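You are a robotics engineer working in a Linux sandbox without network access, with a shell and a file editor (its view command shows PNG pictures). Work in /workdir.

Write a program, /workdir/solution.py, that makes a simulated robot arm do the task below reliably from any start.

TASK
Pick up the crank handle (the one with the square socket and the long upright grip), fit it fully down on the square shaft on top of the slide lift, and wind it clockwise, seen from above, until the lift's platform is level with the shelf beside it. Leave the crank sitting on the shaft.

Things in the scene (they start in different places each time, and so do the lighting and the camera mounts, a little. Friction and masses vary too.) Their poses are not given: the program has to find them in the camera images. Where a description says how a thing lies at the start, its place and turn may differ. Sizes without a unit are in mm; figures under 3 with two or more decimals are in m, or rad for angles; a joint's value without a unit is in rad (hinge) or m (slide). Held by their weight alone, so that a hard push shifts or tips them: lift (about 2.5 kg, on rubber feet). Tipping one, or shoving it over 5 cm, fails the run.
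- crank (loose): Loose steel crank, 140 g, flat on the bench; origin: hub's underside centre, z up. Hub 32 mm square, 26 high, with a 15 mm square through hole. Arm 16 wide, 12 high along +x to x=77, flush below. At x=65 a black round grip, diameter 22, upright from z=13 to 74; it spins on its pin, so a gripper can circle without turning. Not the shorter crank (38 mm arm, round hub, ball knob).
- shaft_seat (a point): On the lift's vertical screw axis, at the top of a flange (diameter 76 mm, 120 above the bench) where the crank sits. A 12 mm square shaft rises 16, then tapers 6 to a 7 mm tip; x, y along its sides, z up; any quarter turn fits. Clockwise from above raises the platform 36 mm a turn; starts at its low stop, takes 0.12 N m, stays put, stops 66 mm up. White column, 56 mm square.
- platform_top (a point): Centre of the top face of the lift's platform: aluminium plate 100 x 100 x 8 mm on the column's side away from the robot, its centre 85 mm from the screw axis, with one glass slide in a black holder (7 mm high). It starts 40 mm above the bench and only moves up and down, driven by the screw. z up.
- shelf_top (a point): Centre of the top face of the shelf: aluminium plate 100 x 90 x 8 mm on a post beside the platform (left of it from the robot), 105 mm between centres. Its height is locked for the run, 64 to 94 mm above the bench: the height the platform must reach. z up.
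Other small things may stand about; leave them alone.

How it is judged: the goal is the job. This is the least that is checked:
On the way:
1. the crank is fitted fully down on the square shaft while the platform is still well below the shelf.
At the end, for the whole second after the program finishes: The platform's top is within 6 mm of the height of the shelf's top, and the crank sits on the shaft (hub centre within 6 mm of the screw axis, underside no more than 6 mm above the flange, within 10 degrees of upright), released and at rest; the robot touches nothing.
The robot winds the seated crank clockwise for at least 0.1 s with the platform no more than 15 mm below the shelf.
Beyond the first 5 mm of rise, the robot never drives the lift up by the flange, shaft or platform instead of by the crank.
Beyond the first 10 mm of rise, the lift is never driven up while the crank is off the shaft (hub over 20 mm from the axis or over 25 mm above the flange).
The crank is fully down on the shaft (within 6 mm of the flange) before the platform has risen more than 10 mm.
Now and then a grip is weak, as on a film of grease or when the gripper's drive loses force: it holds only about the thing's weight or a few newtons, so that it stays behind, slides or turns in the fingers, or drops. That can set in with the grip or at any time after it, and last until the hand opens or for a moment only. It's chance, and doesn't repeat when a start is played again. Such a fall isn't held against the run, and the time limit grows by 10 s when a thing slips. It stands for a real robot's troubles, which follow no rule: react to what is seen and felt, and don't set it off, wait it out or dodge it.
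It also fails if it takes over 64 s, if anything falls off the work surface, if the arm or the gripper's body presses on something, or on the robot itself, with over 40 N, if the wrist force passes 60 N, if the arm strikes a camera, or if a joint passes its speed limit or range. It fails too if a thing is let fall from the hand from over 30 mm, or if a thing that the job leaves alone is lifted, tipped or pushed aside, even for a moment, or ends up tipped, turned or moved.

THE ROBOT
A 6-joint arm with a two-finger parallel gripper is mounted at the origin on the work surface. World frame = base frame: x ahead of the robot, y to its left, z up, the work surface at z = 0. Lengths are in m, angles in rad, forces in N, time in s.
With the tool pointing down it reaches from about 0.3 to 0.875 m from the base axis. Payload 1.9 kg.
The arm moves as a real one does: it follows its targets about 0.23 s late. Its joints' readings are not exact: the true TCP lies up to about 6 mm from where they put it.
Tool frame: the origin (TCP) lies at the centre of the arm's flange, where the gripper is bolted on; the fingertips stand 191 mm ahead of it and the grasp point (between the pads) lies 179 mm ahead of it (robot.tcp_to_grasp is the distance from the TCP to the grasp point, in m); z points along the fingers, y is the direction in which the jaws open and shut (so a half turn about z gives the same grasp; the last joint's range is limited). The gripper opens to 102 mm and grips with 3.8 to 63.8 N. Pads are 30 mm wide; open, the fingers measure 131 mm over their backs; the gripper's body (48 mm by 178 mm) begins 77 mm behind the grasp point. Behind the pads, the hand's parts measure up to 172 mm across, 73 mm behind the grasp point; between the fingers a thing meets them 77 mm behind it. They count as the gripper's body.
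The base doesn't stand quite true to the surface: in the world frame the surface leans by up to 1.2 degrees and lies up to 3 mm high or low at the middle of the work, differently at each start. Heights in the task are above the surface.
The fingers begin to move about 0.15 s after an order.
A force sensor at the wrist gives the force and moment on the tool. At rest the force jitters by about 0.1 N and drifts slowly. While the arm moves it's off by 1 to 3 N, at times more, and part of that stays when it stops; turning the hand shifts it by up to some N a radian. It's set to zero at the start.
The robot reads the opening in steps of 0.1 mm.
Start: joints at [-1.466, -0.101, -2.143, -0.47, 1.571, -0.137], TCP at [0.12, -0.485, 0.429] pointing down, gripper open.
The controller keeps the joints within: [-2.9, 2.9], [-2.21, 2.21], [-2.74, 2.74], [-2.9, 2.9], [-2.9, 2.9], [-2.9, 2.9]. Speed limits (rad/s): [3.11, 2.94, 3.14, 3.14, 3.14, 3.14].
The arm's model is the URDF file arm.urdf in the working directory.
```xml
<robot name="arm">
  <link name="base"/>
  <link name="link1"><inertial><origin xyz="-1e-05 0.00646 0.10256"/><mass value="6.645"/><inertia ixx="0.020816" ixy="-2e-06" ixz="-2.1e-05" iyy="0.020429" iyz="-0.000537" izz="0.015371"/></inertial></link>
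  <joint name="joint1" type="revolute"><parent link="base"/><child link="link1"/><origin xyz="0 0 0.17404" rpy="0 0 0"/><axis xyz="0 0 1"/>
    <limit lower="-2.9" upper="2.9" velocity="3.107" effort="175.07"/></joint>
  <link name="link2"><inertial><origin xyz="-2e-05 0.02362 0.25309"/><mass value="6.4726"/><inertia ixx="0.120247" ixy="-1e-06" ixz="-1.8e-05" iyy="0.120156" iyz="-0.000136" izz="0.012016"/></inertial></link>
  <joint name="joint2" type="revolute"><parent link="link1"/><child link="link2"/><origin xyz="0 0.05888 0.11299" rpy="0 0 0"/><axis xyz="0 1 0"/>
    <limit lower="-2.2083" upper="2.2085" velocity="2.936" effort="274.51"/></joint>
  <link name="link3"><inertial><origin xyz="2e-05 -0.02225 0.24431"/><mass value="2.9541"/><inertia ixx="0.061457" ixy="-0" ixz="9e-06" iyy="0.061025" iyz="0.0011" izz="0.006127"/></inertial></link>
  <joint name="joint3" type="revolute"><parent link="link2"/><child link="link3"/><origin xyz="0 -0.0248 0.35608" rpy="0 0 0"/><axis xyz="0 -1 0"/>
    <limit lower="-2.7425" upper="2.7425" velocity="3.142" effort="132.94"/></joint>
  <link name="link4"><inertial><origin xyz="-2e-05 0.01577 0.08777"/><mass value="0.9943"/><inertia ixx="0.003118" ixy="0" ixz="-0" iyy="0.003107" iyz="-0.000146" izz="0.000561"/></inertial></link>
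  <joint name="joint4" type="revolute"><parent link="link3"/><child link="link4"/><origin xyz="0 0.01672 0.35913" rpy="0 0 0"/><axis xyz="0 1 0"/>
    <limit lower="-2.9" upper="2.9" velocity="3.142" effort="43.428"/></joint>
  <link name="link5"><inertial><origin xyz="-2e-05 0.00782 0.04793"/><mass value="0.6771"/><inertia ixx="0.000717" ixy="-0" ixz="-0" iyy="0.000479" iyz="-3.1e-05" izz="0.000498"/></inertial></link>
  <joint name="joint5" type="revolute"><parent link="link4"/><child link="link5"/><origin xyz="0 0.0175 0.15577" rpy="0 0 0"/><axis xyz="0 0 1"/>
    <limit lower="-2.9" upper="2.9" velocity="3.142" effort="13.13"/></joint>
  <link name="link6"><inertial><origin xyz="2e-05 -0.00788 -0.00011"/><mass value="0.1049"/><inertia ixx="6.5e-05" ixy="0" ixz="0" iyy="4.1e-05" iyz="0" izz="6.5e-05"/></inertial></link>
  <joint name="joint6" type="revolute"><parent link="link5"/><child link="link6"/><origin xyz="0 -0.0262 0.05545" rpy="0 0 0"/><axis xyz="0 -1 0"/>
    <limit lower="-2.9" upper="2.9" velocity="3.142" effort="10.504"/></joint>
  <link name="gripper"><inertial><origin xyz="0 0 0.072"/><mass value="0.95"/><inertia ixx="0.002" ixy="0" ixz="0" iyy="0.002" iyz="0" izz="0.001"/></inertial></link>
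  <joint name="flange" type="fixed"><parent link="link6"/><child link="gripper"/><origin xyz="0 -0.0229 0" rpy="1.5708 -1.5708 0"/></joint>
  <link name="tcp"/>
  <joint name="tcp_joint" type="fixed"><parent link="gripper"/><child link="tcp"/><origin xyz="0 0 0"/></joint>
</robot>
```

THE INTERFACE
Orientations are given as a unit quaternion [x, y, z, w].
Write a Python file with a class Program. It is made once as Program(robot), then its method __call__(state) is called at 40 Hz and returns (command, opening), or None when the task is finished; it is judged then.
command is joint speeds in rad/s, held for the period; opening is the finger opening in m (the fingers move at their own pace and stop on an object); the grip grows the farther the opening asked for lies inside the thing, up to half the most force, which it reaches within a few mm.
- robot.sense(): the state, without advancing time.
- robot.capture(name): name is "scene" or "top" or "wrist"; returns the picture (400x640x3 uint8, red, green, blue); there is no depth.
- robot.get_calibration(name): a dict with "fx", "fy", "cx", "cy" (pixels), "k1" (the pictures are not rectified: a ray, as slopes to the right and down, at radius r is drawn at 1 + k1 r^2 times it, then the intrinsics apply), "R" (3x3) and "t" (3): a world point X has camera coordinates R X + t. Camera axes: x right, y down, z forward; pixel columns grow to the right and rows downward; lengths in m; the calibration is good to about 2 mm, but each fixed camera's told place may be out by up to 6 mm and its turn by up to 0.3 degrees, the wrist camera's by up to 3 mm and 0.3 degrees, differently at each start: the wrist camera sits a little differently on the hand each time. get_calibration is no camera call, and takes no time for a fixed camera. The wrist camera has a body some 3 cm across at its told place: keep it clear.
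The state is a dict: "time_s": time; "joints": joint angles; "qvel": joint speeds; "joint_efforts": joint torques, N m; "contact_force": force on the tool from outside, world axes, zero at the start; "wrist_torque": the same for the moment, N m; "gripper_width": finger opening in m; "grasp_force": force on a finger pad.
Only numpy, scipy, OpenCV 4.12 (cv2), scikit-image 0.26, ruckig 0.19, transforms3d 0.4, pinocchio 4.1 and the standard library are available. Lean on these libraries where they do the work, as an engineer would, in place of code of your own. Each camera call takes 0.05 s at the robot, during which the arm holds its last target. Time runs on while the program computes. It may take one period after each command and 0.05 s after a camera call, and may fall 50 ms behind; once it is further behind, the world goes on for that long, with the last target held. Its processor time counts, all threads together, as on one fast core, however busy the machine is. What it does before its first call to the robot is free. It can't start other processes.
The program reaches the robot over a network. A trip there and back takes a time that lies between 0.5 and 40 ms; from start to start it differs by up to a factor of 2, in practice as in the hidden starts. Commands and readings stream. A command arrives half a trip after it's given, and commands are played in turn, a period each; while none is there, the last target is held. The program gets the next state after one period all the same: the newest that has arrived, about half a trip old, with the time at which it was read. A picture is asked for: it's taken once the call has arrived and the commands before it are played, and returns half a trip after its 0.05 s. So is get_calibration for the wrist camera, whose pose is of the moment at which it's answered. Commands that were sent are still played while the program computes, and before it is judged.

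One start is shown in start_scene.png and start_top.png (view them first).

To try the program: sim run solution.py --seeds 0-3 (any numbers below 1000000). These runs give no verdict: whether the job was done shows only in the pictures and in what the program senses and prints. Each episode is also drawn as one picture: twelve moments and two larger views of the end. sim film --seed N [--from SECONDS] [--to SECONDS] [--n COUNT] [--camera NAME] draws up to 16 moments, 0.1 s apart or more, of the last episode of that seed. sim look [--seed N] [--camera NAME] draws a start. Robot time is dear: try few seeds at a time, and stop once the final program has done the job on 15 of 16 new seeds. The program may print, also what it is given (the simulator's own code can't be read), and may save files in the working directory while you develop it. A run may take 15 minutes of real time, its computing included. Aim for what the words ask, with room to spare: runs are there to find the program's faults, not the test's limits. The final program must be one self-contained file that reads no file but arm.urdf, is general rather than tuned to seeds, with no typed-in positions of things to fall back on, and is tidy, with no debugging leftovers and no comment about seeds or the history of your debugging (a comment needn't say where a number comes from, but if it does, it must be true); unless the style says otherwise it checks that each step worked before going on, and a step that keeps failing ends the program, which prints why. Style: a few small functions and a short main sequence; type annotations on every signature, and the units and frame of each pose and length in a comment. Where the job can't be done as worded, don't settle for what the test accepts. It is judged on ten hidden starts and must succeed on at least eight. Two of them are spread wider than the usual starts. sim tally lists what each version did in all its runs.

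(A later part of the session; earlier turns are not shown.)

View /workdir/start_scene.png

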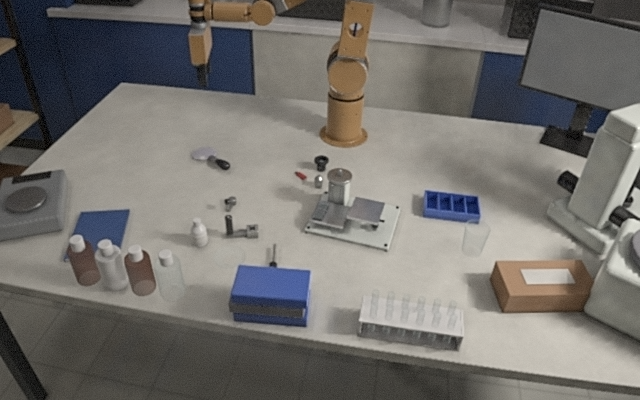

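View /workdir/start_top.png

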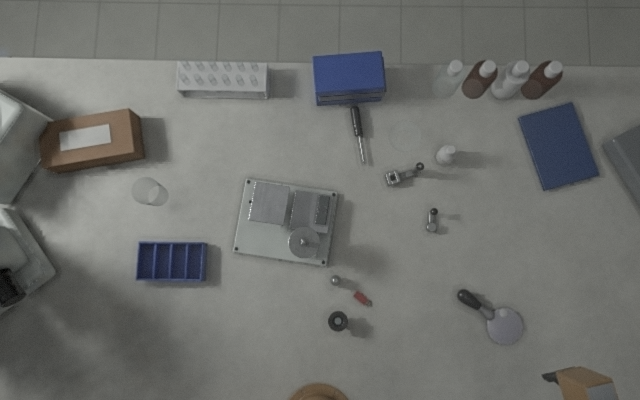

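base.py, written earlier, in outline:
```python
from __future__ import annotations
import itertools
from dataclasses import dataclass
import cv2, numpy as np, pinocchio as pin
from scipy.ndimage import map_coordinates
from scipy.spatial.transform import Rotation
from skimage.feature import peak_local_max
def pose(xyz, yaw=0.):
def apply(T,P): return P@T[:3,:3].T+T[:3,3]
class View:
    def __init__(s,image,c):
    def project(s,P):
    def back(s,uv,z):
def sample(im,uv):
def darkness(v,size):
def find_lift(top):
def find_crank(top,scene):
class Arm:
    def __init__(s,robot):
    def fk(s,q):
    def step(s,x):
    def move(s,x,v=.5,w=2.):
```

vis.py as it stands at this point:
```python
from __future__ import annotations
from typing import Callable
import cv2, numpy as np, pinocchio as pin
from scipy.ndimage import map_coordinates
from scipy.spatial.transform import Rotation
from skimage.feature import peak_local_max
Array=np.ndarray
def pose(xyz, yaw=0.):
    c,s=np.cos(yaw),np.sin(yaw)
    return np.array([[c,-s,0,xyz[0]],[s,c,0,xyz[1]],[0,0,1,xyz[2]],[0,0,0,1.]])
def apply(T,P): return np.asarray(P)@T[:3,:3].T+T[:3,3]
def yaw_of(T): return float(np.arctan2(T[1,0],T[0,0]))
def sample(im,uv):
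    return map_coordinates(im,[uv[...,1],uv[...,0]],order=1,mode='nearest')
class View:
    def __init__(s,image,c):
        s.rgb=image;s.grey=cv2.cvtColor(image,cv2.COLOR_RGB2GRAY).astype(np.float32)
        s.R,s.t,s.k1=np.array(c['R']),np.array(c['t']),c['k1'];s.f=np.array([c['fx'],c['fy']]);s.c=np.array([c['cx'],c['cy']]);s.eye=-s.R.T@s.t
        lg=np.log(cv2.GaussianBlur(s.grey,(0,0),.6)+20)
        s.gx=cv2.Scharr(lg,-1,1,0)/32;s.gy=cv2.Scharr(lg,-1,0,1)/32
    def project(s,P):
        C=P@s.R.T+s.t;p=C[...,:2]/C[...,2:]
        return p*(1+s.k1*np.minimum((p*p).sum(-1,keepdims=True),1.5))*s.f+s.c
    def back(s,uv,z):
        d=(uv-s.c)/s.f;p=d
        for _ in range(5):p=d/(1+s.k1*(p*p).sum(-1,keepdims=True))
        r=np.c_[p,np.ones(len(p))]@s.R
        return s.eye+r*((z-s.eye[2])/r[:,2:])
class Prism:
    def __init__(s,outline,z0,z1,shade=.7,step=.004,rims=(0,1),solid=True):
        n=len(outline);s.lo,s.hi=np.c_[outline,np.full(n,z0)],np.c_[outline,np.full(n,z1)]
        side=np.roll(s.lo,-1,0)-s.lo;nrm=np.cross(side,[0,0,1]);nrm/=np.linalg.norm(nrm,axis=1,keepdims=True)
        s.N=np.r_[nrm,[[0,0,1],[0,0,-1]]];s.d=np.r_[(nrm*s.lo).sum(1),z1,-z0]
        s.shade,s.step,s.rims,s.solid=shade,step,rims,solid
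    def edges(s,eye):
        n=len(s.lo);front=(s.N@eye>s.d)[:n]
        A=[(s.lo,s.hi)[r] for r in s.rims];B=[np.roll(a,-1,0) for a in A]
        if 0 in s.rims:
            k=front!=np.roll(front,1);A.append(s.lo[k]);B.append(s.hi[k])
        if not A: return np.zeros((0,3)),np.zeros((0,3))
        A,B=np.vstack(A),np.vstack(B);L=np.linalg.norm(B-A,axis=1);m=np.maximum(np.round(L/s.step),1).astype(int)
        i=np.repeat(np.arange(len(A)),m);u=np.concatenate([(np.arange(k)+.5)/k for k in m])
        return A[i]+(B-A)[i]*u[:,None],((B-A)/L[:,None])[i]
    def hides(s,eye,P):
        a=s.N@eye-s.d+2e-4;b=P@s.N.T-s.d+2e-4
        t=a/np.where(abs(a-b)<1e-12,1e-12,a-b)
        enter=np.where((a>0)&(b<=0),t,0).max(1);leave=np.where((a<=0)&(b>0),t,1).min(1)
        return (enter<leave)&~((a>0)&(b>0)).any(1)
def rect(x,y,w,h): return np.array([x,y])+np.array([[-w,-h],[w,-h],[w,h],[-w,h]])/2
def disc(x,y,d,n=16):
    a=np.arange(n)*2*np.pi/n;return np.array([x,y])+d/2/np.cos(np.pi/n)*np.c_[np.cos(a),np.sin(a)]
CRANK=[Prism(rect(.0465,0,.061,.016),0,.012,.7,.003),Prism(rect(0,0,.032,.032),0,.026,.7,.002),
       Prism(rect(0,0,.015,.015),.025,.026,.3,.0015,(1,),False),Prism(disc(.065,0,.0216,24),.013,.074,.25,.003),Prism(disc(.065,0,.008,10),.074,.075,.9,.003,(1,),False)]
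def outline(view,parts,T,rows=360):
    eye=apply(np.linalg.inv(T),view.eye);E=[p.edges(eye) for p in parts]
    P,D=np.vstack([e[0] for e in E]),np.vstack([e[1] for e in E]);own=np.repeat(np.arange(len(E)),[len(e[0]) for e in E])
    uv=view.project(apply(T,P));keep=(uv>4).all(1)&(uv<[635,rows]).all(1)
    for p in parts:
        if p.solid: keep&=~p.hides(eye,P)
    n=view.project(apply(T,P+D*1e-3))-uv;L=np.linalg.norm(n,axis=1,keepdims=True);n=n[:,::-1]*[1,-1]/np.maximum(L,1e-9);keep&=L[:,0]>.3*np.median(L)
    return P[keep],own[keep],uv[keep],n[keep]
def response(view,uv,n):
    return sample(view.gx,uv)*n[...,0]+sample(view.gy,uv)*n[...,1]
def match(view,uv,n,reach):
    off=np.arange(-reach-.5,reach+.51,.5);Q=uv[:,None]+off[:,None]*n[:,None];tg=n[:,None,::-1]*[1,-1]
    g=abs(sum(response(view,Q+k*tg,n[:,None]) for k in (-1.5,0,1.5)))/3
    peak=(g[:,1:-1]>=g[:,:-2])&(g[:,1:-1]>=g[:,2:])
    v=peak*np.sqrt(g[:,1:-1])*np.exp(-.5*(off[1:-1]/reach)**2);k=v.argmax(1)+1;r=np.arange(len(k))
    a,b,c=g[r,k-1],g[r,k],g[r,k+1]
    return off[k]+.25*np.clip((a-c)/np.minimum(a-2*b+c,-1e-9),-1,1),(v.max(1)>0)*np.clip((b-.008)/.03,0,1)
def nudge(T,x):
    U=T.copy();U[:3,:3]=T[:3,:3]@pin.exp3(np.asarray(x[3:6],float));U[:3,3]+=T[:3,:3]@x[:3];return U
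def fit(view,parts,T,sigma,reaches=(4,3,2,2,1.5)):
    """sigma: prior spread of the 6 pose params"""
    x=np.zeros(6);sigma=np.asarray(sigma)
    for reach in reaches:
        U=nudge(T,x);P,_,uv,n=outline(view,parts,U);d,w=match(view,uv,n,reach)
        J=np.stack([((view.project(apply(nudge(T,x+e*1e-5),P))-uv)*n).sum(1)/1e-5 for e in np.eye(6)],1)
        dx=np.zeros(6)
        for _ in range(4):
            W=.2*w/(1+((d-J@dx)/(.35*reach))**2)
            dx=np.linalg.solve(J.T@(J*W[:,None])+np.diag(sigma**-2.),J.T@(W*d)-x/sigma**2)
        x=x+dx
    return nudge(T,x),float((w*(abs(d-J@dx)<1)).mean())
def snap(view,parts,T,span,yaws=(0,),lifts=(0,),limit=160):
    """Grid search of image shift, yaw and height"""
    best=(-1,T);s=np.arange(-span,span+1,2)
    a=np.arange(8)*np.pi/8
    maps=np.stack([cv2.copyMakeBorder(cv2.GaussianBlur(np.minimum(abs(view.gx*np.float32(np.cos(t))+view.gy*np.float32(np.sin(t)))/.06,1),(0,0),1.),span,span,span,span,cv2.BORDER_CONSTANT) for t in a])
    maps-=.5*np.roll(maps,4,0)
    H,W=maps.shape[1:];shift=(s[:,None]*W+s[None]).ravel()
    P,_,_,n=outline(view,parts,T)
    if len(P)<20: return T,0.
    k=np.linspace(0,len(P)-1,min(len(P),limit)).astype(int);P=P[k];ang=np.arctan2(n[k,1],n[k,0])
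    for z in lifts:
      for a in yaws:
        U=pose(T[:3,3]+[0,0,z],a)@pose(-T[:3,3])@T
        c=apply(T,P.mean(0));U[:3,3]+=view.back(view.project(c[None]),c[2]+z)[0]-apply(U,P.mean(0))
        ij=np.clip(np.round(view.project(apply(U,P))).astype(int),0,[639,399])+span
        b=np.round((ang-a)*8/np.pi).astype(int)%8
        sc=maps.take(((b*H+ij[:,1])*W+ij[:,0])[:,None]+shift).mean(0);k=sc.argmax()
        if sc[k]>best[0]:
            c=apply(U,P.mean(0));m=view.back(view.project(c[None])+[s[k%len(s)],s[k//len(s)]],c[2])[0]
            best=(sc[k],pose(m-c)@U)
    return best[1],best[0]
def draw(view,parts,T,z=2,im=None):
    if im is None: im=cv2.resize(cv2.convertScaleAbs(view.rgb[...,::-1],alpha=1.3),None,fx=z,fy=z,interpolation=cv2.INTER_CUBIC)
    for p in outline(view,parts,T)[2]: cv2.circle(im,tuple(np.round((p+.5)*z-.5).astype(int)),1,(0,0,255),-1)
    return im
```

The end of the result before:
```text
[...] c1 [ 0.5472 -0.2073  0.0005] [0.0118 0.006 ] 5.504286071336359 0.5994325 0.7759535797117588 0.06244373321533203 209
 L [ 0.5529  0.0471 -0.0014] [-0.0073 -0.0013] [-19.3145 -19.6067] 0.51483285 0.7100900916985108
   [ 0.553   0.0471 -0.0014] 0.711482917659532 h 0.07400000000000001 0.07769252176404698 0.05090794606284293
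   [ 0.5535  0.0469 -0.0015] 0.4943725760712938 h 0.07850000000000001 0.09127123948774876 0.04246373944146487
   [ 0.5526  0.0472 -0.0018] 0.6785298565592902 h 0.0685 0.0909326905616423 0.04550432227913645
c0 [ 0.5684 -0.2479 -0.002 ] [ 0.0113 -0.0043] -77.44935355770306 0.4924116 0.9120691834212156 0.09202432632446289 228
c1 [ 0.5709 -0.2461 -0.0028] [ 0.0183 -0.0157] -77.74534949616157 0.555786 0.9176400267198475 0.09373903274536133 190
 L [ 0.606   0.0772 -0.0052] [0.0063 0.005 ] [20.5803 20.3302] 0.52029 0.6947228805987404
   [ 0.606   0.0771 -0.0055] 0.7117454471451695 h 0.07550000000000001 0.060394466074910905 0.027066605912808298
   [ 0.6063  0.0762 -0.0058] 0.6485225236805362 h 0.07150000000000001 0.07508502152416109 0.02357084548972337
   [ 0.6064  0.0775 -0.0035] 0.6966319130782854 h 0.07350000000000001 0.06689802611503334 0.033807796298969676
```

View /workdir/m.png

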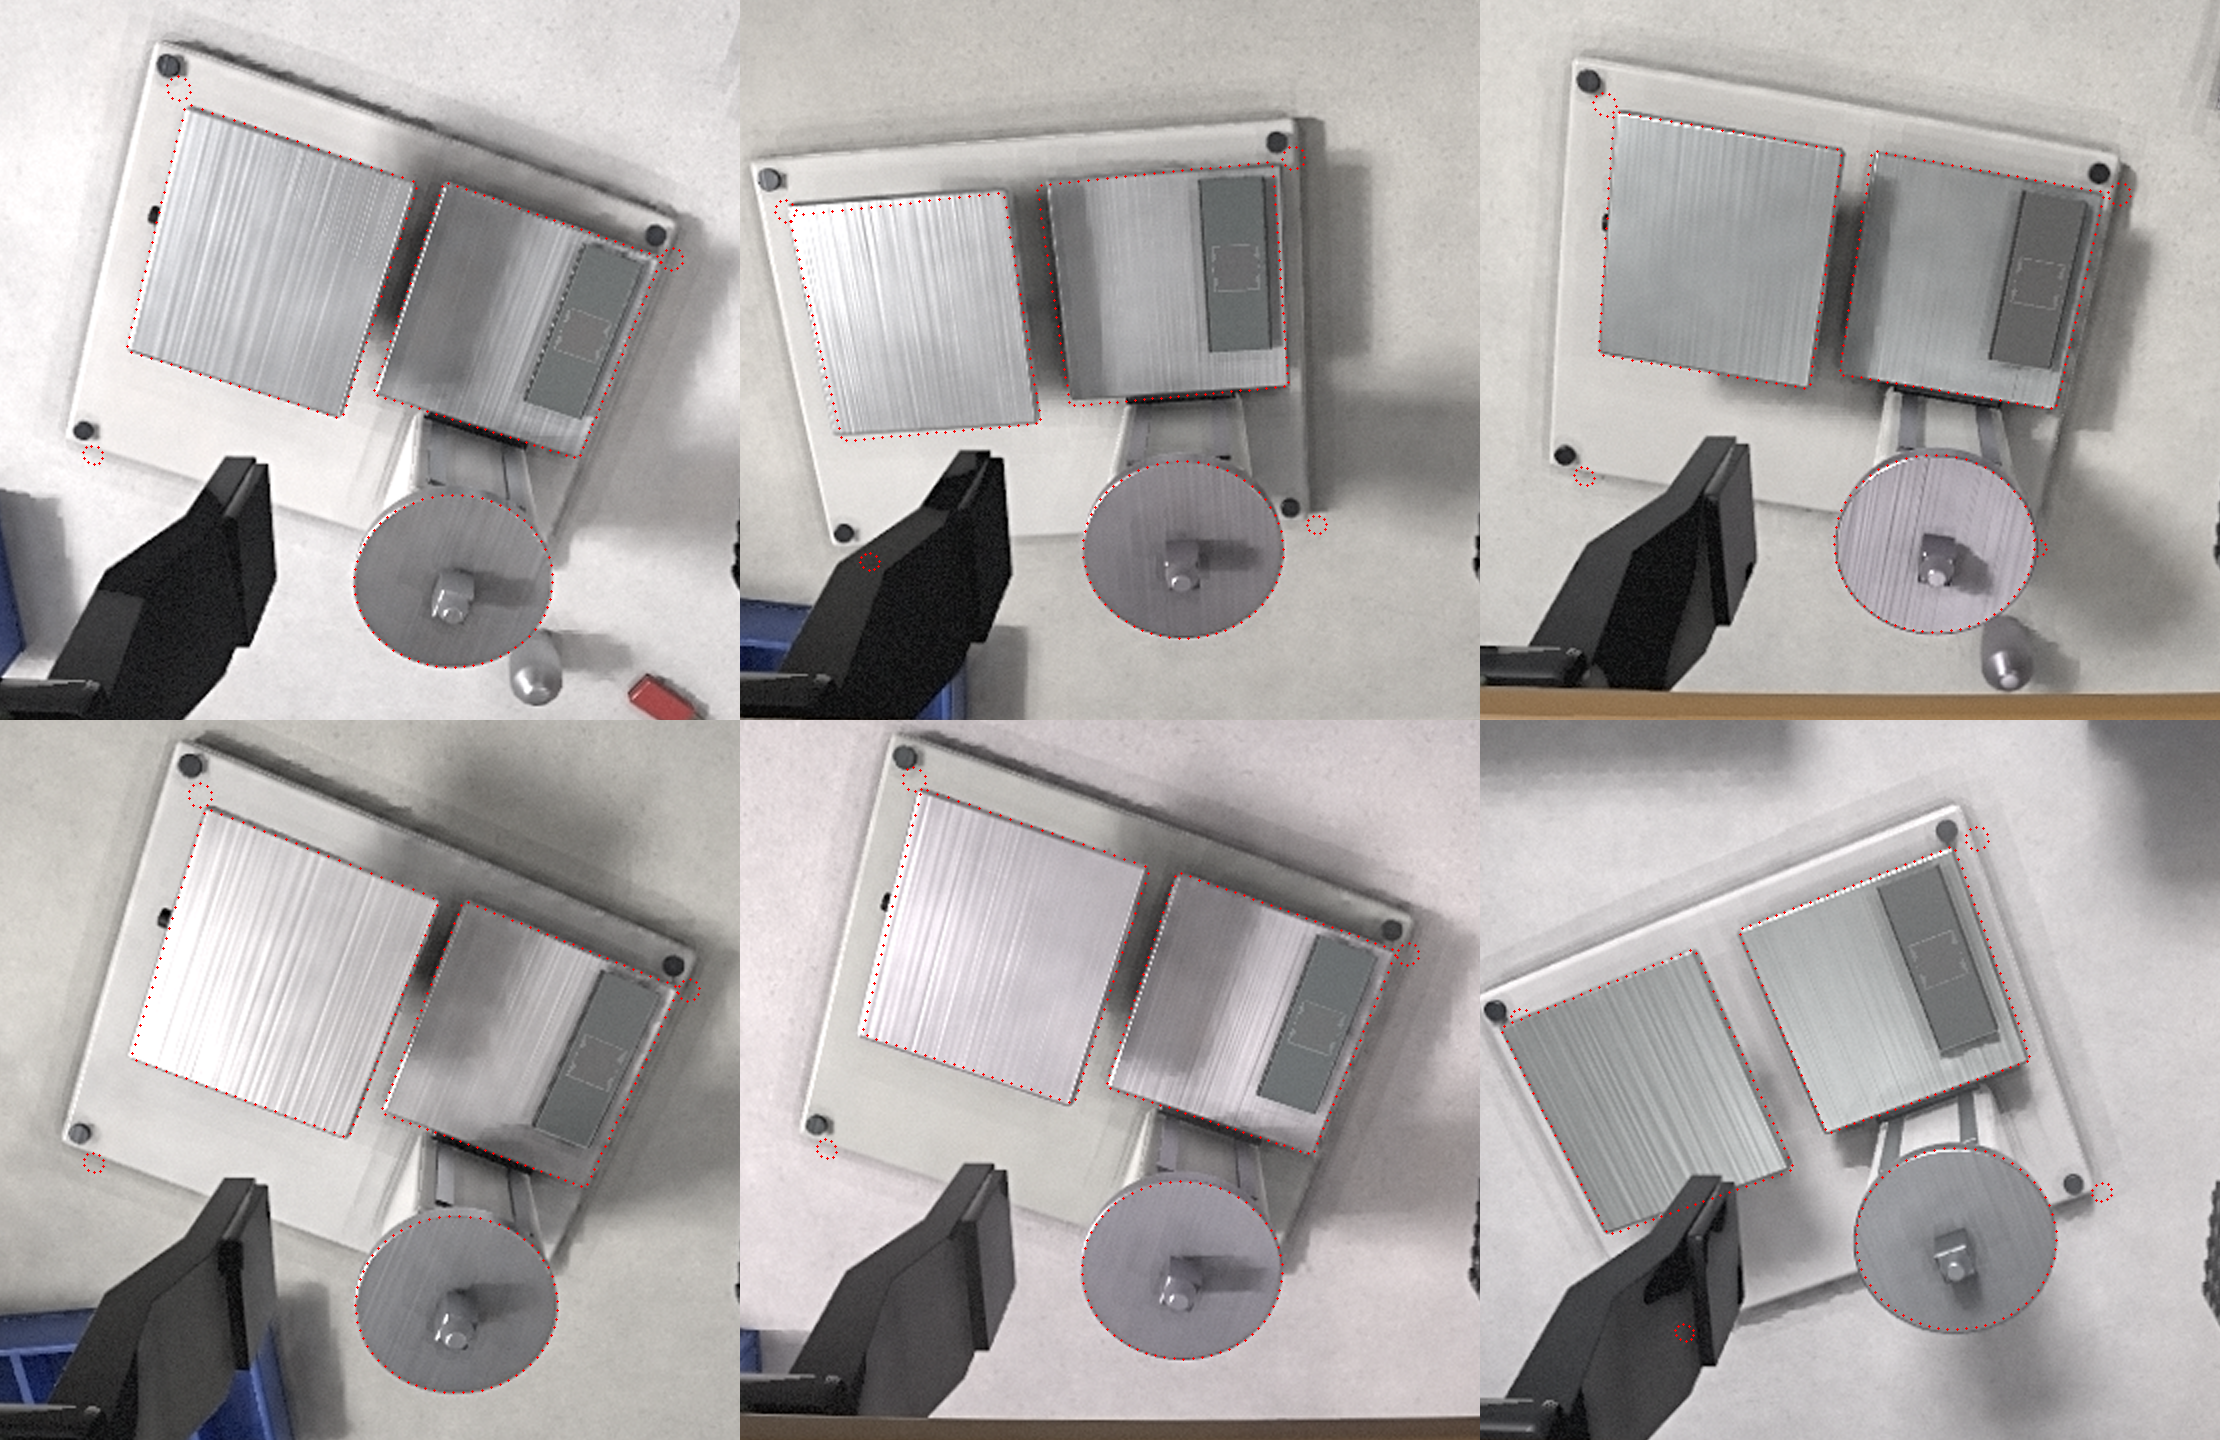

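```bash
cd /workdir; cat > t5.py <<'E'
exec(open('t4.py').read().split('ims=[]')[0])
import base
R=[]
for d in D:
    ax,yaw,k=d['guess']
    V=[View(*d[n]) for n in('l0','l1','l2')];L=pose(ax,yaw)@pose([.004,-.003,0])
    M=lift(.08);M1=M[:1]+M[2:4]
    L,s=snap(V[0],M1,L,36,np.radians([-2,0,2]),(-.012,-.006,0,.006,.012))
    for i in range(2):
      for v in (V[0],V[2]): L,q=fit(v,M1,L,[.01,.01,.02,.01,.01,.1])
    print(apply(np.linalg.inv(L),ax),L[:3,3],L[:2,2],q)
    for j,(sx,sy) in enumerate(((-.037,-.052),(-.037,.18),(.145,-.052),(.145,.18))):
        obs=[]
        for v in V:
            p=v.project(apply(L,[sx,sy,.018]));dk=base.darkness(v,21);a=np.round(p).astype(int)
            if a.min()<18 or a[1]>340: continue
            w=dk[a[1]-18:a[1]+19,a[0]-18:a[0]+19]>.3;n_,lab,st,cen=cv2.connectedComponentsWithStats(w.astype(np.uint8))
            for i in range(1,n_):
                if 60<st[i,4]<220 and abs(st[i,2]-st[i,3])<3 and st[i,4]>.68*st[i,2]*st[i,3]: obs.append((v,cen[i]+a-18,st[i,4]))
        if len(obs)>1:
            r=least_squares(lambda X:np.concatenate([v.project(X)-p for v,p,_ in obs]),apply(L,[sx,sy,.012]));print('  screw',apply(np.linalg.inv(L),r.x),len(obs),r.cost)
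E
python3 t5.py; python3 -c "
import cv2,numpy as np,pickle,glob
D=[pickle.load(open(f,'rb')) for f in sorted(glob.glob('d1/*'))]
cv2.imwrite('m.png',np.vstack([cv2.resize(D[0]['l1'][0][60:300,240:600,::-1],None,fx=4,fy=4,interpolation=cv2.INTER_CUBIC),cv2.resize(D[2]['c0'][0][60:300,0:360,::-1],None,fx=4,fy=4,interpolation=cv2.INTER_CUBIC)]))"
```

View /workdir/m.png

```text
[0.0131 0.0232 0.0012] [ 0.4529  0.0125 -0.0017] [-0.0133 -0.0119] 0.7608148807150984
[0.0076 0.0142 0.0033] [ 0.4888  0.1667 -0.0035] [-0.0093 -0.0105] 0.8075163496765344
  screw [-0.036   0.1799  0.0154] 2 0.10766181406000518
  screw [ 0.1445 -0.0506  0.0196] 2 0.07507367756226675
  screw [0.1448 0.1791 0.0174] 2 0.15599052501232732
[0.0018 0.0188 0.0039] [ 0.5114  0.0322 -0.0041] [-0.0086 -0.012 ] 0.8972421542682014
  screw [-0.0383  0.1803  0.0173] 3 0.06460413841705313
  screw [0.1425 0.1791 0.0157] 2 0.009350920351142131
[ 0.0101  0.0242 -0.0053] [0.5304 0.1997 0.005 ] [ 0.0013 -0.0161] 0.8862684713222284
  screw [-0.0357  0.1805  0.0148] 3 0.22324520234163797
[0.0022 0.016  0.0014] [ 0.5522  0.0475 -0.0015] [ 0.0009 -0.0075] 0.8289240021604798
[0.0069 0.0272 0.0026] [ 0.6062  0.0775 -0.0025] [0.0129 0.0047] 0.8090365175151629
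```

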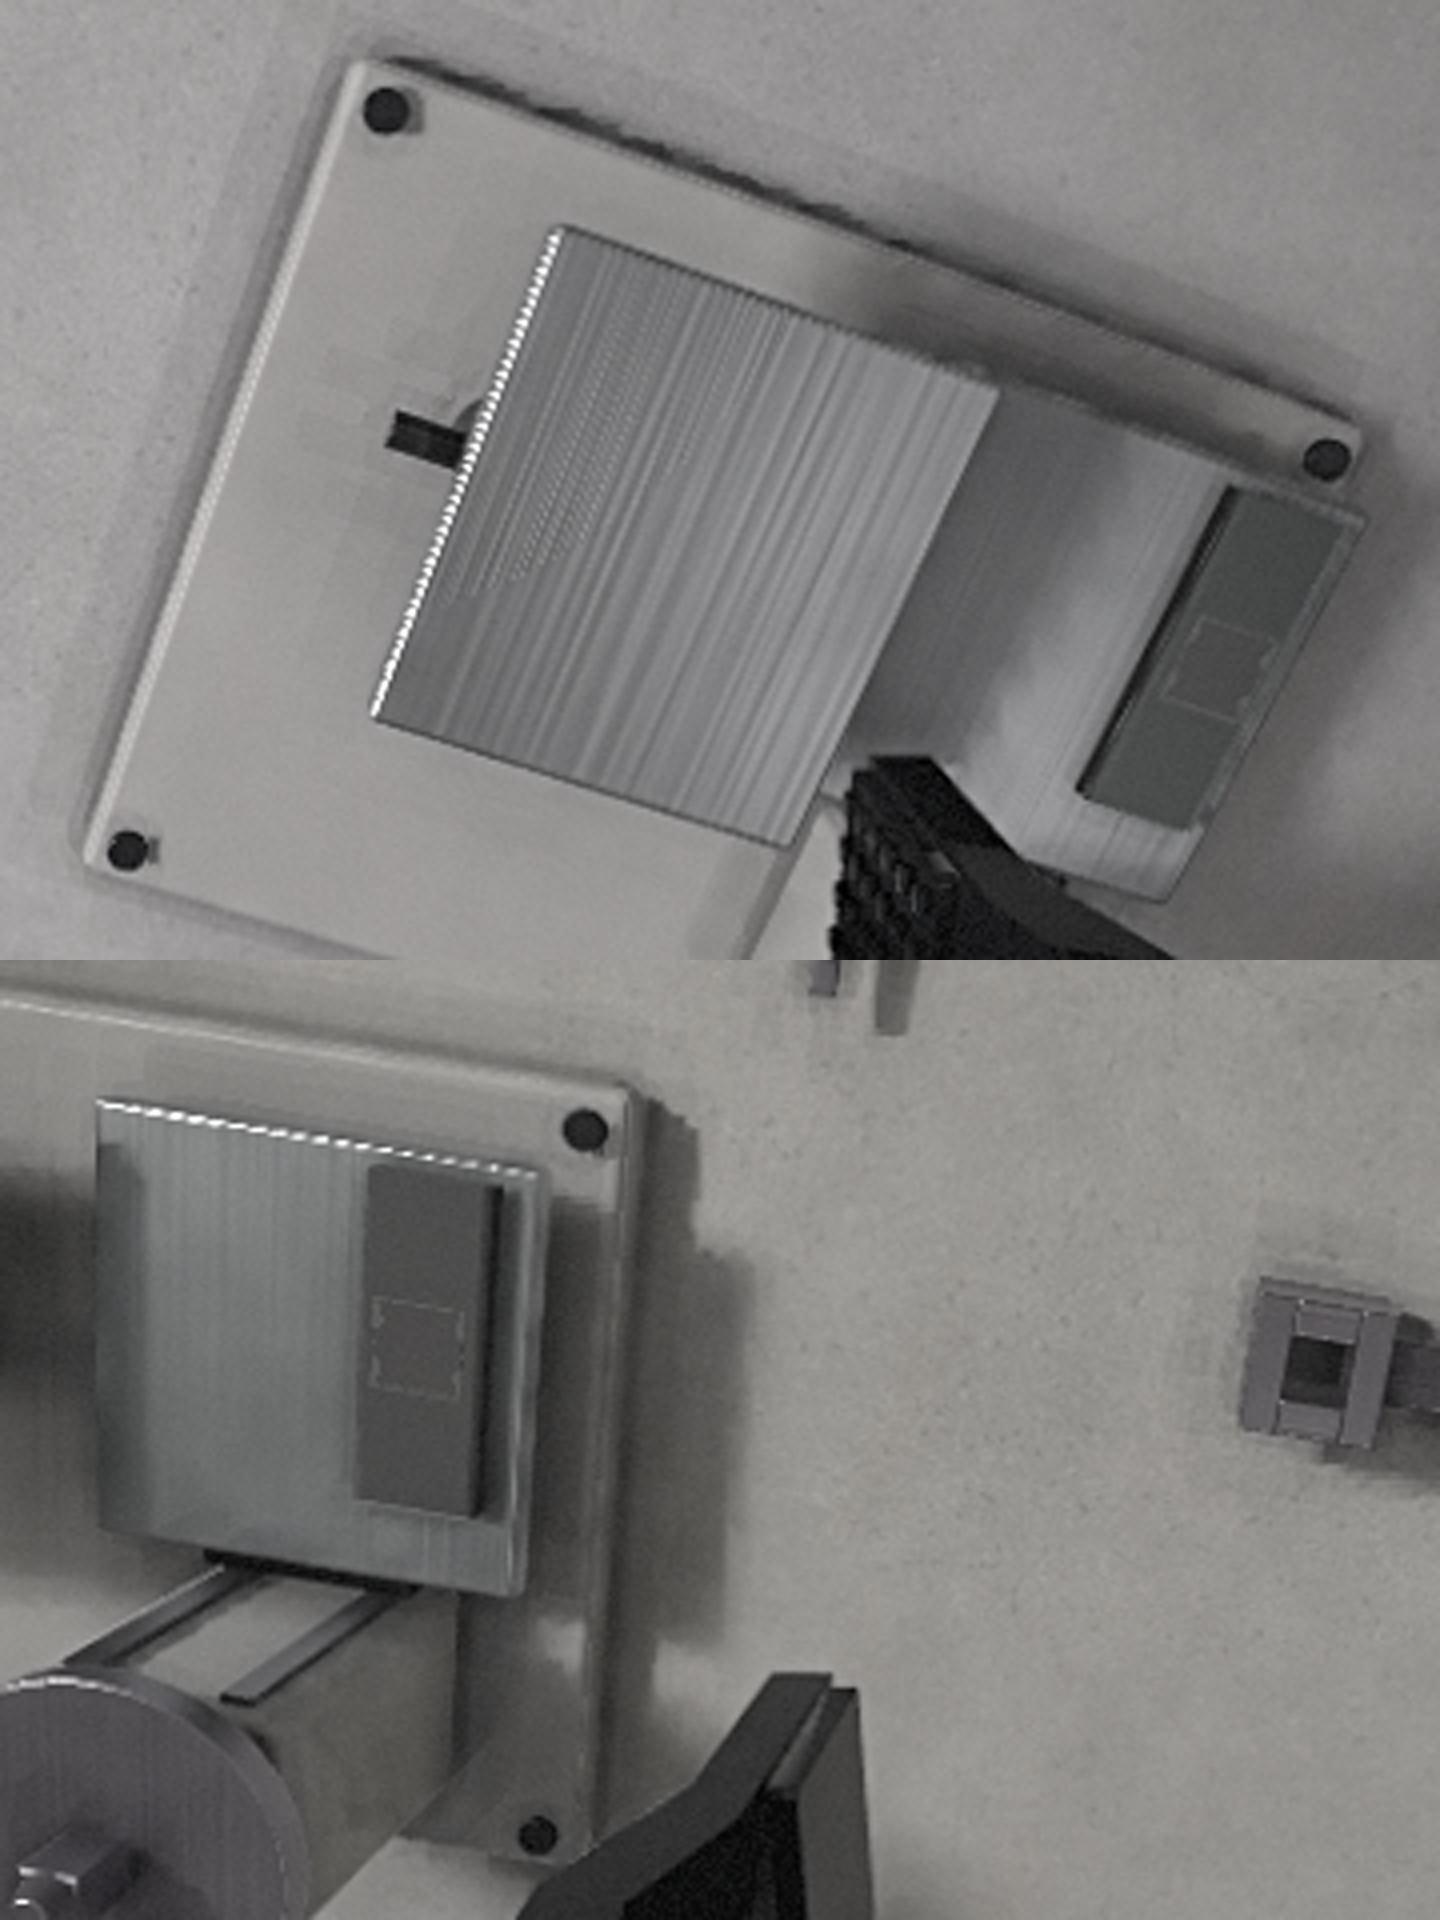

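```bash
cd /workdir; python3 - <<'E'
s=open('vis.py').read()
a=s.index('def fit');b=s.index('def snap')
s=s[:a]+'''def fit(views,build,T,sigma,free=(),reaches=(4,3,2,1.5,1.5)):
    """sigma: prior spread of the 6 pose params, then of the free ones"""
    sigma=np.asarray(sigma);x=np.zeros(len(sigma));free=np.array(free,float);E=np.eye(len(x))*1e-5
    for reach in reaches:
        U=nudge(T,x);parts=build(*(free+x[6:]));J,d,w=[],[],[]
        moves=[np.array([b.hi.mean(0)-a.hi.mean(0) for a,b in zip(parts,build(*(free+(x+e)[6:])))]) if e[6:].any() else np.zeros((len(parts),3)) for e in E]
        for view in views:
            P,own,uv,n=outline(view,parts,U);dd,ww=match(view,uv,n,reach);d.append(dd);w.append(ww)
            J.append(np.stack([((view.project(apply(nudge(T,x+e),P+m[own]))-uv)*n).sum(1)/1e-5 for e,m in zip(E,moves)],1))
        J,d,w=np.vstack(J),np.concatenate(d),np.concatenate(w);dx=np.zeros(len(x))
        for _ in range(4):
            W=.2*w/(1+((d-J@dx)/(.35*reach))**2)
            dx=np.linalg.solve(J.T@(J*W[:,None])+np.diag(sigma**-2.),J.T@(W*d)-x/sigma**2)
        x=x+dx
    return nudge(T,x),free+x[6:],float((w*(abs(d-J@dx)<1)).mean())
'''+s[b:]
s=s.replace("def __init__(s,image,c):","def __init__(s,image,c,mask=False):").replace("        lg=np.log(","""        s.blind=np.zeros(s.grey.shape,np.float32)
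        if mask: s.blind=cv2.dilate(cv2.morphologyEx((cv2.blur(s.grey,(3,3))<.45*np.median(s.grey)).astype(np.float32),cv2.MORPH_OPEN,np.ones((15,15))),np.ones((11,11)))
        lg=np.log(""").replace("    for p in parts:\n        if p.solid","    keep&=sample(view.blind,uv)<.5\n    for p in parts:\n        if p.solid")
open('vis.py','w').write(s)
E
cat > t6.py <<'E'
from vis import *
import pickle,glob,time
np.set_printoptions(precision=2,suppress=True,linewidth=200)
D=[pickle.load(open(f,'rb')) for f in sorted(glob.glob('d1/*'))]
def lift(h=.08,p=.04,zs=.017,x0=-.037,x1=.145,y0=-.052,y1=.18):
    return [Prism(rect(.085,.105,.1,.09),h-.008,h,rims=(0,1)),Prism(disc(0,0,.076,64),.114,.12,rims=(1,)),Prism(rect(.085,0,.1,.1),p-.008,p,rims=(0,1)),Prism(rect(0,0,.056,.056),.02,.114,rims=())]+[Prism(disc(x,y,.010,12),zs-.002,zs,rims=(1,)) for x in(x0,x1) for y in (y0,y1)]
ims=[]
for d in D:
    ax,yaw,k=d['guess']
    V=[View(*d[n],True) for n in('l0','l1','l2')];L=pose(ax,yaw)@pose([-.007,-.02,0])
    M1=lift()[1:];S=[.01,.01,.02,.02,.02,.1]
    L,s=snap(V[0],M1,L,36,np.radians([-2,0,2]),(-.012,-.006,0,.006,.012));L,_,q=fit(V[:1],lambda:M1,L,S);L,_,q=fit(V,lambda:M1,L,S)
    hs=np.arange(.058,.1,.001);sc=[]
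    for h in hs:
        sc.append(0)
        for v in V:
            P,o,uv,n=outline(v,lift(h)[:1],L);sc[-1]+=np.minimum(abs(response(v,uv,n)),.06).mean()
    h=hs[np.argmax(sc)]
    U,f,q=fit(V,lift,L,S+[.01,1e-6]+[.005]*5,[h,.04,.017,-.037,.145,-.052,.18]);print(h,f*1e3,q,U[:3,3]*1e3,U[:2,2]*1e3)
    for v in V:
        W,f,q=fit([v],lift,U,S+[.01],[h]);print('   ',f*1e3,q,W[:3,3]*1e3,W[:2,2]*1e3)
    for vs in (V[:2],V[::2],V):
        W,f,q=fit(vs,lift,U,S+[.01,.01],[h,.04]);print('   *',f*1e3,q,W[:3,3]*1e3,W[:2,2]*1e3)
E
python3 t6.py
```

```text
0.07900000000000001 [ 78.29  40.    14.95 -38.03 142.17 -50.99 179.29] 0.7853790261684716 [453.29  12.99  -1.21] [-12.42 -15.61]
    [79.41] 0.8271741408600884 [453.29  12.5   -1.43] [-10.36 -10.18]
    [76.49] 0.7844463660366162 [451.8   12.07  -4.02] [-20.66 -21.98]
    [77.23] 0.7565695283788186 [453.08  12.31  -0.94] [-9.93 -9.27]
   * [79.48 37.62] 0.7666345573336523 [452.88  12.77  -1.1 ] [ -5.43 -12.41]
   * [79.27 36.22] 0.8699579781159074 [452.69  12.09  -0.35] [ 0.15 -6.02]
   * [79.2  36.63] 0.798503438435267 [452.82  12.29  -0.49] [-2.3  -8.49]
0.065 [ 64.28  40.    15.61 -37.57 143.06 -51.31 179.15] 0.762043683068115 [490.29 167.8   -2.84] [-21.69 -18.59]
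    [65.9] 0.7439462104810199 [489.28 167.87  -3.93] [-17.85 -13.35]
    [63.43] 0.7711045808871261 [489.51 166.19  -6.72] [-23.61 -24.31]
    [61.7] 0.7576114711553623 [491.14 168.13  -2.17] [-25.   -22.41]
   * [64.   35.81] 0.7334800066188617 [490.43 167.71  -3.5 ] [-28.6 -14.6]
   * [63.76 36.45] 0.7556966613254451 [491.43 167.01  -1.81] [-26.41 -10.13]
   * [63.94 36.82] 0.7369684403783401 [491.44 167.    -2.06] [-28.01 -11.43]
0.064 [ 63.88  40.    15.74 -38.84 141.82 -51.58 179.18] 0.8591549475974437 [511.64  33.32  -3.04] [ -5.47 -20.25]
    [62.55] 0.8074475532720754 [511.89  32.7   -2.75] [-11.19 -11.53]
    [65.11] 0.8378482582907413 [510.83  33.05  -3.81] [  9.33 -22.63]
    [61.72] 0.8028791443229419 [511.34  32.68  -3.19] [ -4.44 -17.  ]
   * [62.91 36.29] 0.8555465681558301 [511.05  32.78  -0.87] [  4.69 -12.5 ]
   * [64.2  37.28] 0.8257981761887 [511.39  32.5   -1.77] [ -2.95 -10.84]
   * [63.1  37.03] 0.8355118613496401 [511.15  32.54  -1.41] [  2.33 -11.99]
0.08500000000000002 [ 84.72  40.    15.48 -36.45 142.93 -51.7  179.23] 0.8490870336388221 [530.55 200.99   5.03] [ -0.84 -27.43]
    [84.33] 0.8101692286140505 [530.63 200.27   5.59] [  1.8 -16.3]
    [85.85] 0.8486488559513296 [530.45 200.31   2.25] [ -5.77 -21.67]
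    [85.36] 0.8591371623582931 [530.53 200.52   4.99] [  0.09 -23.62]
   * [84.18 37.95] 0.8149246883386303 [530.65 200.7    4.88] [ -5.49 -21.3 ]
   * [85.05 37.8 ] 0.8233549233332699 [530.53 200.14   5.8 ] [  2.25 -17.37]
   * [85.03 37.89] 0.8263559685710796 [530.5  200.2    5.52] [  0.86 -18.59]
0.07900000000000001 [ 78.03  40.    14.51 -38.03 142.21 -51.4  179.14] 0.7870525202578668 [552.62  47.35  -0.81] [ 0.01 -4.26]
    [78.02] 0.7360271331412239 [552.68  46.58   0.04] [3.3  5.24]
    [75.97] 0.8062570163337325 [552.34  44.5   -4.36] [-1.18 -0.51]
    [79.04] 0.8197720223396774 [552.16  47.69  -0.91] [ 4.03 -7.65]
   * [77.17 37.71] 0.7923862076528664 [552.81  46.53  -0.05] [-0.45  3.99]
   * [79.84 36.25] 0.8351301694232655 [552.26  46.99  -0.35] [ 4.68 -0.04]
   * [78.2  36.48] 0.7832863176132122 [552.57  46.76  -0.34] [1.91 2.02]
0.07400000000000001 [ 72.88  40.    16.86 -37.75 142.11 -50.   180.15] 0.7581293552798058 [605.56  77.97  -2.25] [19.73 -0.12]
    [71.13] 0.742782132669795 [605.12  77.81   0.15] [27.64  2.46]
    [67.02] 0.7255651448175368 [604.06  77.16  -2.75] [22.4  -3.41]
    [71.91] 0.7469232034332202 [605.68  78.19  -1.74] [18.46 -0.81]
   * [72.92 36.03] 0.7328706290388366 [605.48  77.17  -0.25] [22.67 10.52]
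   * [72.76 35.13] 0.8064383541607728 [605.48  77.2   -0.32] [21.76  9.61]
   * [72.96 35.92] 0.7613859648235533 [605.63  77.12  -0.39] [20.41 10.58]
```

```bash
cd /workdir; cat > t7.py <<'E'
exec(open('t6.py').read().split('def lift')[0])
def mk(ins,fd,rims):
  def lift(h=.08,p=.04):
    return [Prism(rect(.085,.105,.1-ins,.09-ins),h-.008,h,rims=rims),Prism(disc(0,0,fd,64),.114,.12,rims=(1,)),Prism(rect(.085,0,.1-ins,.1-ins),p-.008,p,rims=rims),Prism(rect(0,0,.056,.056),.02,.114,rims=())]+[Prism(disc(x,y,.010,12),.0135,.0155,rims=(1,)) for x in(-.038,.142) for y in (-.051,.179)]
  return lift
lift=mk(0,.076,(0,1));A=[]
for d,h in zip(D,(.079,.064,.064,.085,.078,.073)):
    ax,yaw,k=d['guess']
    V=[View(*d[n],True) for n in('l0','l1','l2')];L=pose(ax,yaw)@pose([-.007,-.02,0])
    M1=lift()[1:];S=[.01,.01,.02,.02,.02,.1]
    L,s=snap(V[0],M1,L,36,np.radians([-2,0,2]),(-.012,-.006,0,.006,.012));L,_,q=fit(V[:1],lambda:M1,L,S);L,_,q=fit(V,lambda:M1,L,S);A.append((V,L,h))
for ins,fd,rims in((0,.076,(0,1)),(0,.076,(1,)),(.001,.076,(0,1)),(.001,.076,(1,)),(.001,.0755,(0,1)),(.0015,.0755,(0,1))):
    R=[fit(V,mk(ins,fd,rims),L,S+[.01,.01],[h,.04]) for V,L,h in A]
    print(ins,fd,rims,np.array([r[1] for r in R]).T.ravel()*1e3,np.mean([r[2] for r in R]))
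V,L,h=A[1];U,f,q=fit(V,lift,L,S+[.01,1e-6],[h,.04])
cv2.imwrite('m.png',draw(V[2],lift(*f),U,4)[:1400,200:1900])
E
python3 t7.py
```

View /workdir/m.png

```text
0 0.076 (0, 1) [78.28 63.58 62.85 84.39 78.14 72.2  37.52 36.91 37.48 38.37 37.11 36.38] 0.8110159164030527
0 0.076 (1,) [78.16 63.55 62.78 84.19 77.86 70.72 37.54 36.7  37.58 38.3  37.32 37.9 ] 0.8438347726299292
0.001 0.076 (0, 1) [78.91 64.74 64.03 84.94 78.44 74.05 39.3  38.91 39.79 39.66 38.57 37.1 ] 0.8210503502569226
0.001 0.076 (1,) [78.8  64.81 64.05 84.95 78.34 72.8  39.58 38.98 39.86 39.68 38.57 37.34] 0.8428650329723354
0.001 0.0755 (0, 1) [79.   64.6  63.83 84.95 77.8  73.59 38.95 38.45 39.3  39.32 38.25 36.41] 0.8275019363074606
0.0015 0.0755 (0, 1) [79.61 65.18 64.29 85.31 77.87 73.7  40.18 38.97 39.94 39.96 39.32 37.33] 0.8293459754604856
```

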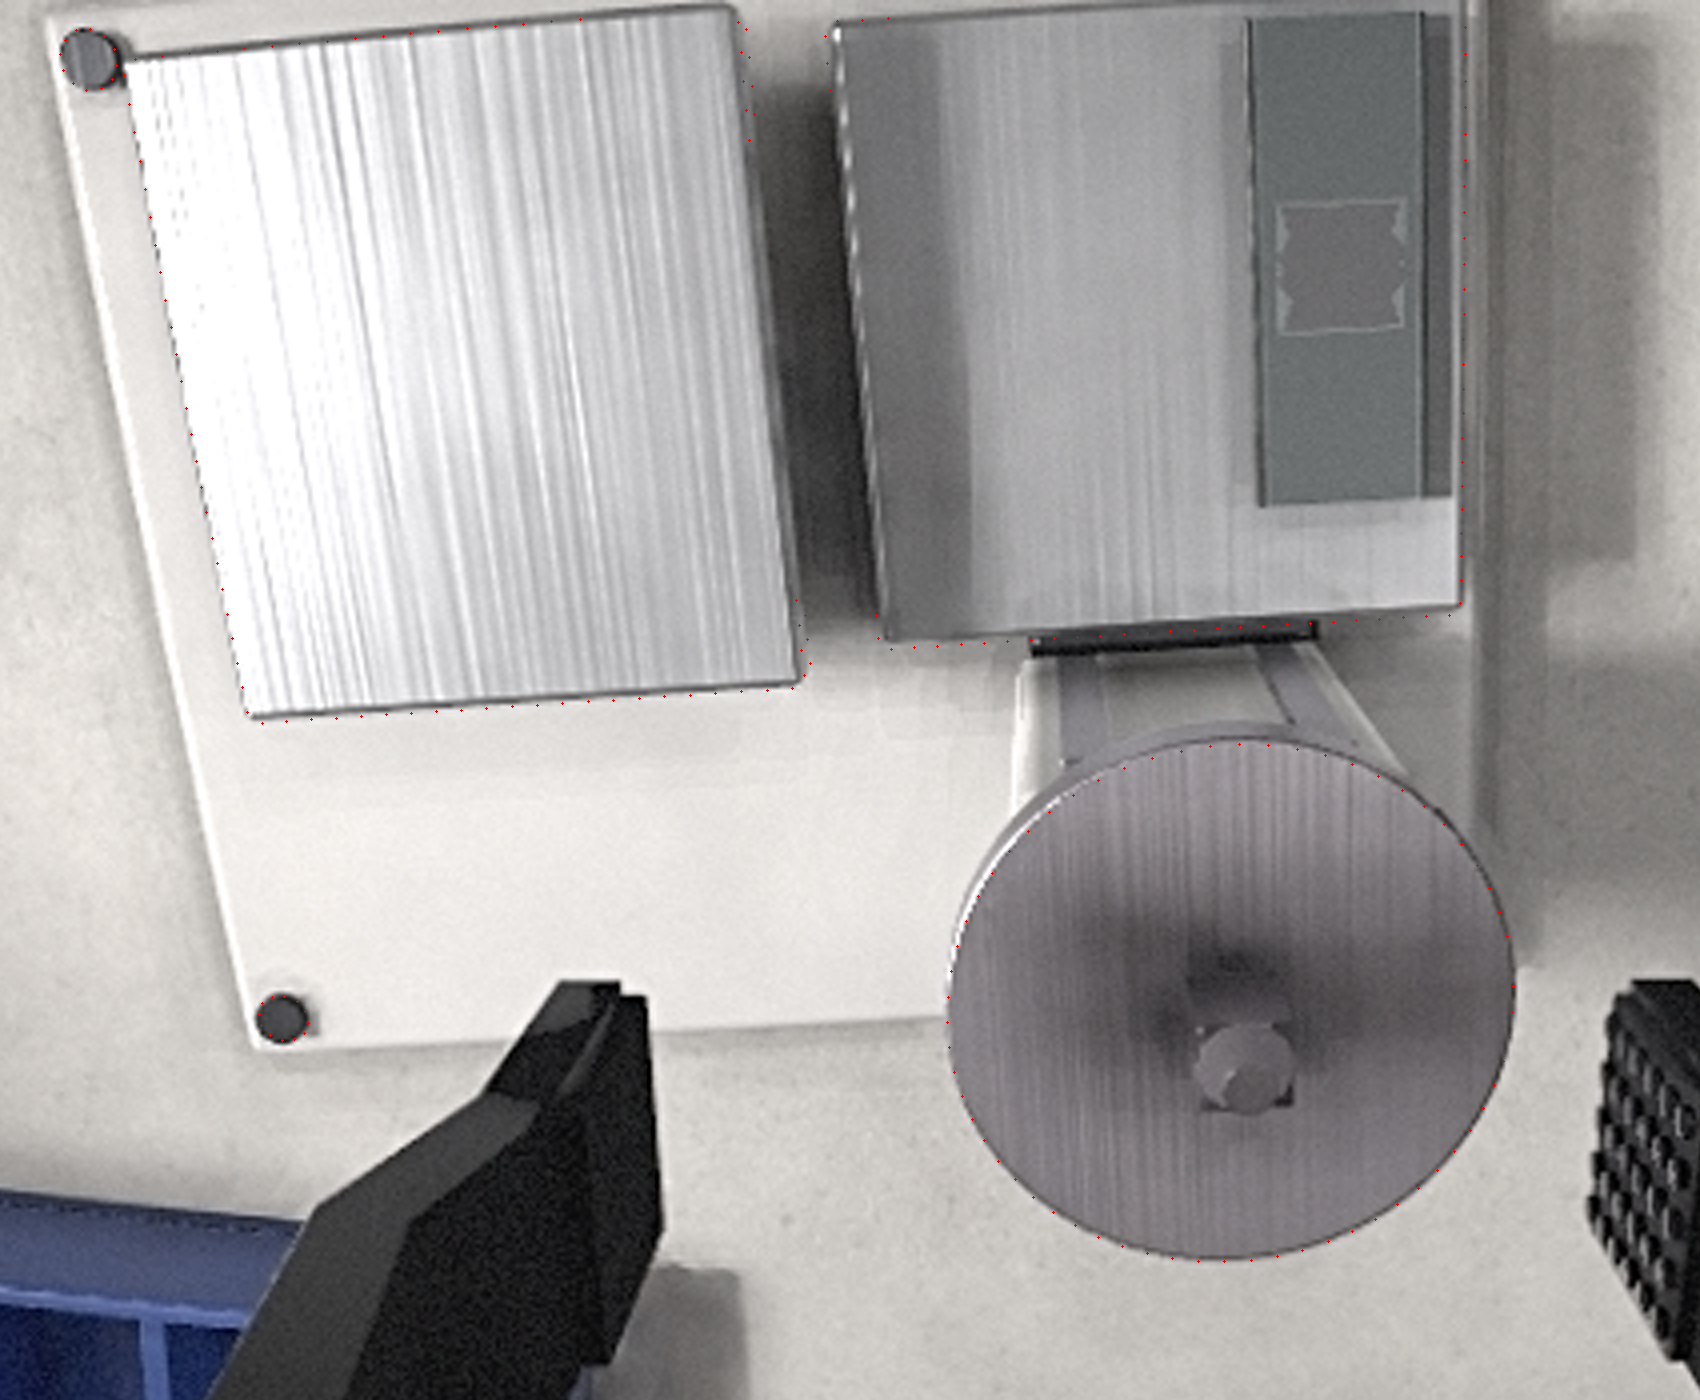

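```bash
cd /workdir; cat > t8.py <<'E'
from vis import *
import pickle,glob,time,base
np.set_printoptions(precision=3,suppress=True,linewidth=200)
darkness=base.darkness
def likeness(view,T,slack):
    hulls=[view.project(apply(T,np.r_[p.lo,p.hi])) for p in CRANK]
    allp=np.vstack(hulls);lo=np.floor(allp.min(0)).astype(int)-4;hi=np.ceil(allp.max(0)).astype(int)+5
    if (lo<slack).any() or (hi>np.array([640,400])-slack).any(): return 0.,T
    t=np.full((hi-lo)[::-1],255,np.uint8)
    for p,h in zip(CRANK,hulls): cv2.fillConvexPoly(t,cv2.convexHull(((h-lo)*16).astype(np.int32)),int(255*p.shade),cv2.LINE_8,4)
    t=cv2.GaussianBlur(t.astype(np.float32),(3,3),.7)
    m=cv2.matchTemplate(view.grey[lo[1]-slack:hi[1]+slack,lo[0]-slack:hi[0]+slack],t,cv2.TM_CCOEFF_NORMED)
    _,s,_,at=cv2.minMaxLoc(m);c=T[:3,3]
    return s,pose(view.back(view.project(c[None])+at-slack,c[2])[0]-c)@T
def find(top,scene):
    dt=cv2.blur(darkness(top,21),(5,5));pk=peak_local_max(dt,3,threshold_abs=.25)
    col=cv2.blur(np.ptp(top.rgb,axis=2),(7,7))[pk[:,0],pk[:,1]]
    G=top.back(pk[col<18][:,::-1],.065);r=np.hypot(G[:,0],G[:,1]);G=G[(r<.88)&(r>.28)&(G[:,0]>0)]
    res=[]
    for g in G:
        c=[likeness(top,pose([g[0],g[1],0],a)@pose([-.065,0,0]),3) for a in np.radians(np.arange(0,360,10))]
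        s,T=max(c,key=lambda c:c[0]);s2=likeness(scene,T,7)[0];res.append((s+s2,s,s2,T[0,3],T[1,3],np.degrees(yaw_of(T))))
    return np.array(sorted(res,reverse=True))
for f in sorted(glob.glob('d0/*')):
    d=pickle.load(open(f,'rb'));t,s=View(*d['top']),View(*d['scene']);t0=time.time();r=find(t,s)
    print(len(r),round(time.time()-t0,2),r[:3].ravel())
E
python3 t8.py
```

```text
38 5.86 [  1.577   0.703   0.874   0.495  -0.101 -50.      1.361   0.661   0.7     0.279  -0.427  60.      1.241   0.519   0.722   0.514  -0.297  50.   ]
45 6.33 [  1.601   0.715   0.886   0.559  -0.236 -70.      1.475   0.698   0.777   0.49   -0.111  10.      1.302   0.68    0.622   0.261  -0.409  50.   ]
39 6.09 [  1.668   0.779   0.889   0.555  -0.344 -10.      1.347   0.677   0.67    0.282  -0.425  60.      1.209   0.504   0.706   0.513  -0.189  20.   ]
40 6.53 [  1.423   0.642   0.78    0.577  -0.127 140.      1.389   0.708   0.681   0.277  -0.431  60.      1.275   0.558   0.717   0.47   -0.339  30.   ]
48 6.48 [  1.559   0.669   0.89    0.545  -0.21   10.      1.395   0.747   0.647   0.275  -0.426  60.      1.238   0.656   0.582   0.608  -0.204 180.   ]
58 7.37 [   1.523    0.703    0.82     0.539   -0.32    60.       1.379    0.739    0.64     0.275   -0.421   60.       1.246    0.693    0.553    0.317   -0.363 -130.   ]
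33 3.02 [  1.491   0.695   0.797   0.612  -0.253 160.      1.382   0.7     0.682   0.277  -0.432  60.      1.301   0.547   0.754   0.63   -0.268 150.   ]
39 3.78 [   1.468    0.666    0.803    0.592   -0.037 -150.       1.374    0.712    0.663    0.278   -0.429   60.       1.221    0.67     0.551    0.536   -0.073   30.   ]
39 3.43 [  1.568   0.738   0.83    0.515  -0.25   80.      1.328   0.664   0.664   0.274  -0.429  60.      1.266   0.774   0.492   0.724  -0.457 110.   ]
56 5.37 [   1.599    0.77     0.83     0.608   -0.347 -150.       1.356    0.71     0.646    0.283   -0.426   60.       1.312    0.708    0.604    0.556   -0.391   50.   ]
33 3.38 [  1.549   0.74    0.809   0.432  -0.215 -30.      1.351   0.682   0.669   0.276  -0.429  60.      1.333   0.518   0.815   0.419  -0.211 -30.   ]
54 5.66 [ 1.409  0.747  0.661  0.656 -0.385 90.     1.376  0.713  0.663  0.27  -0.429 60.     1.362  0.701  0.662  0.448 -0.221 70.   ]
```

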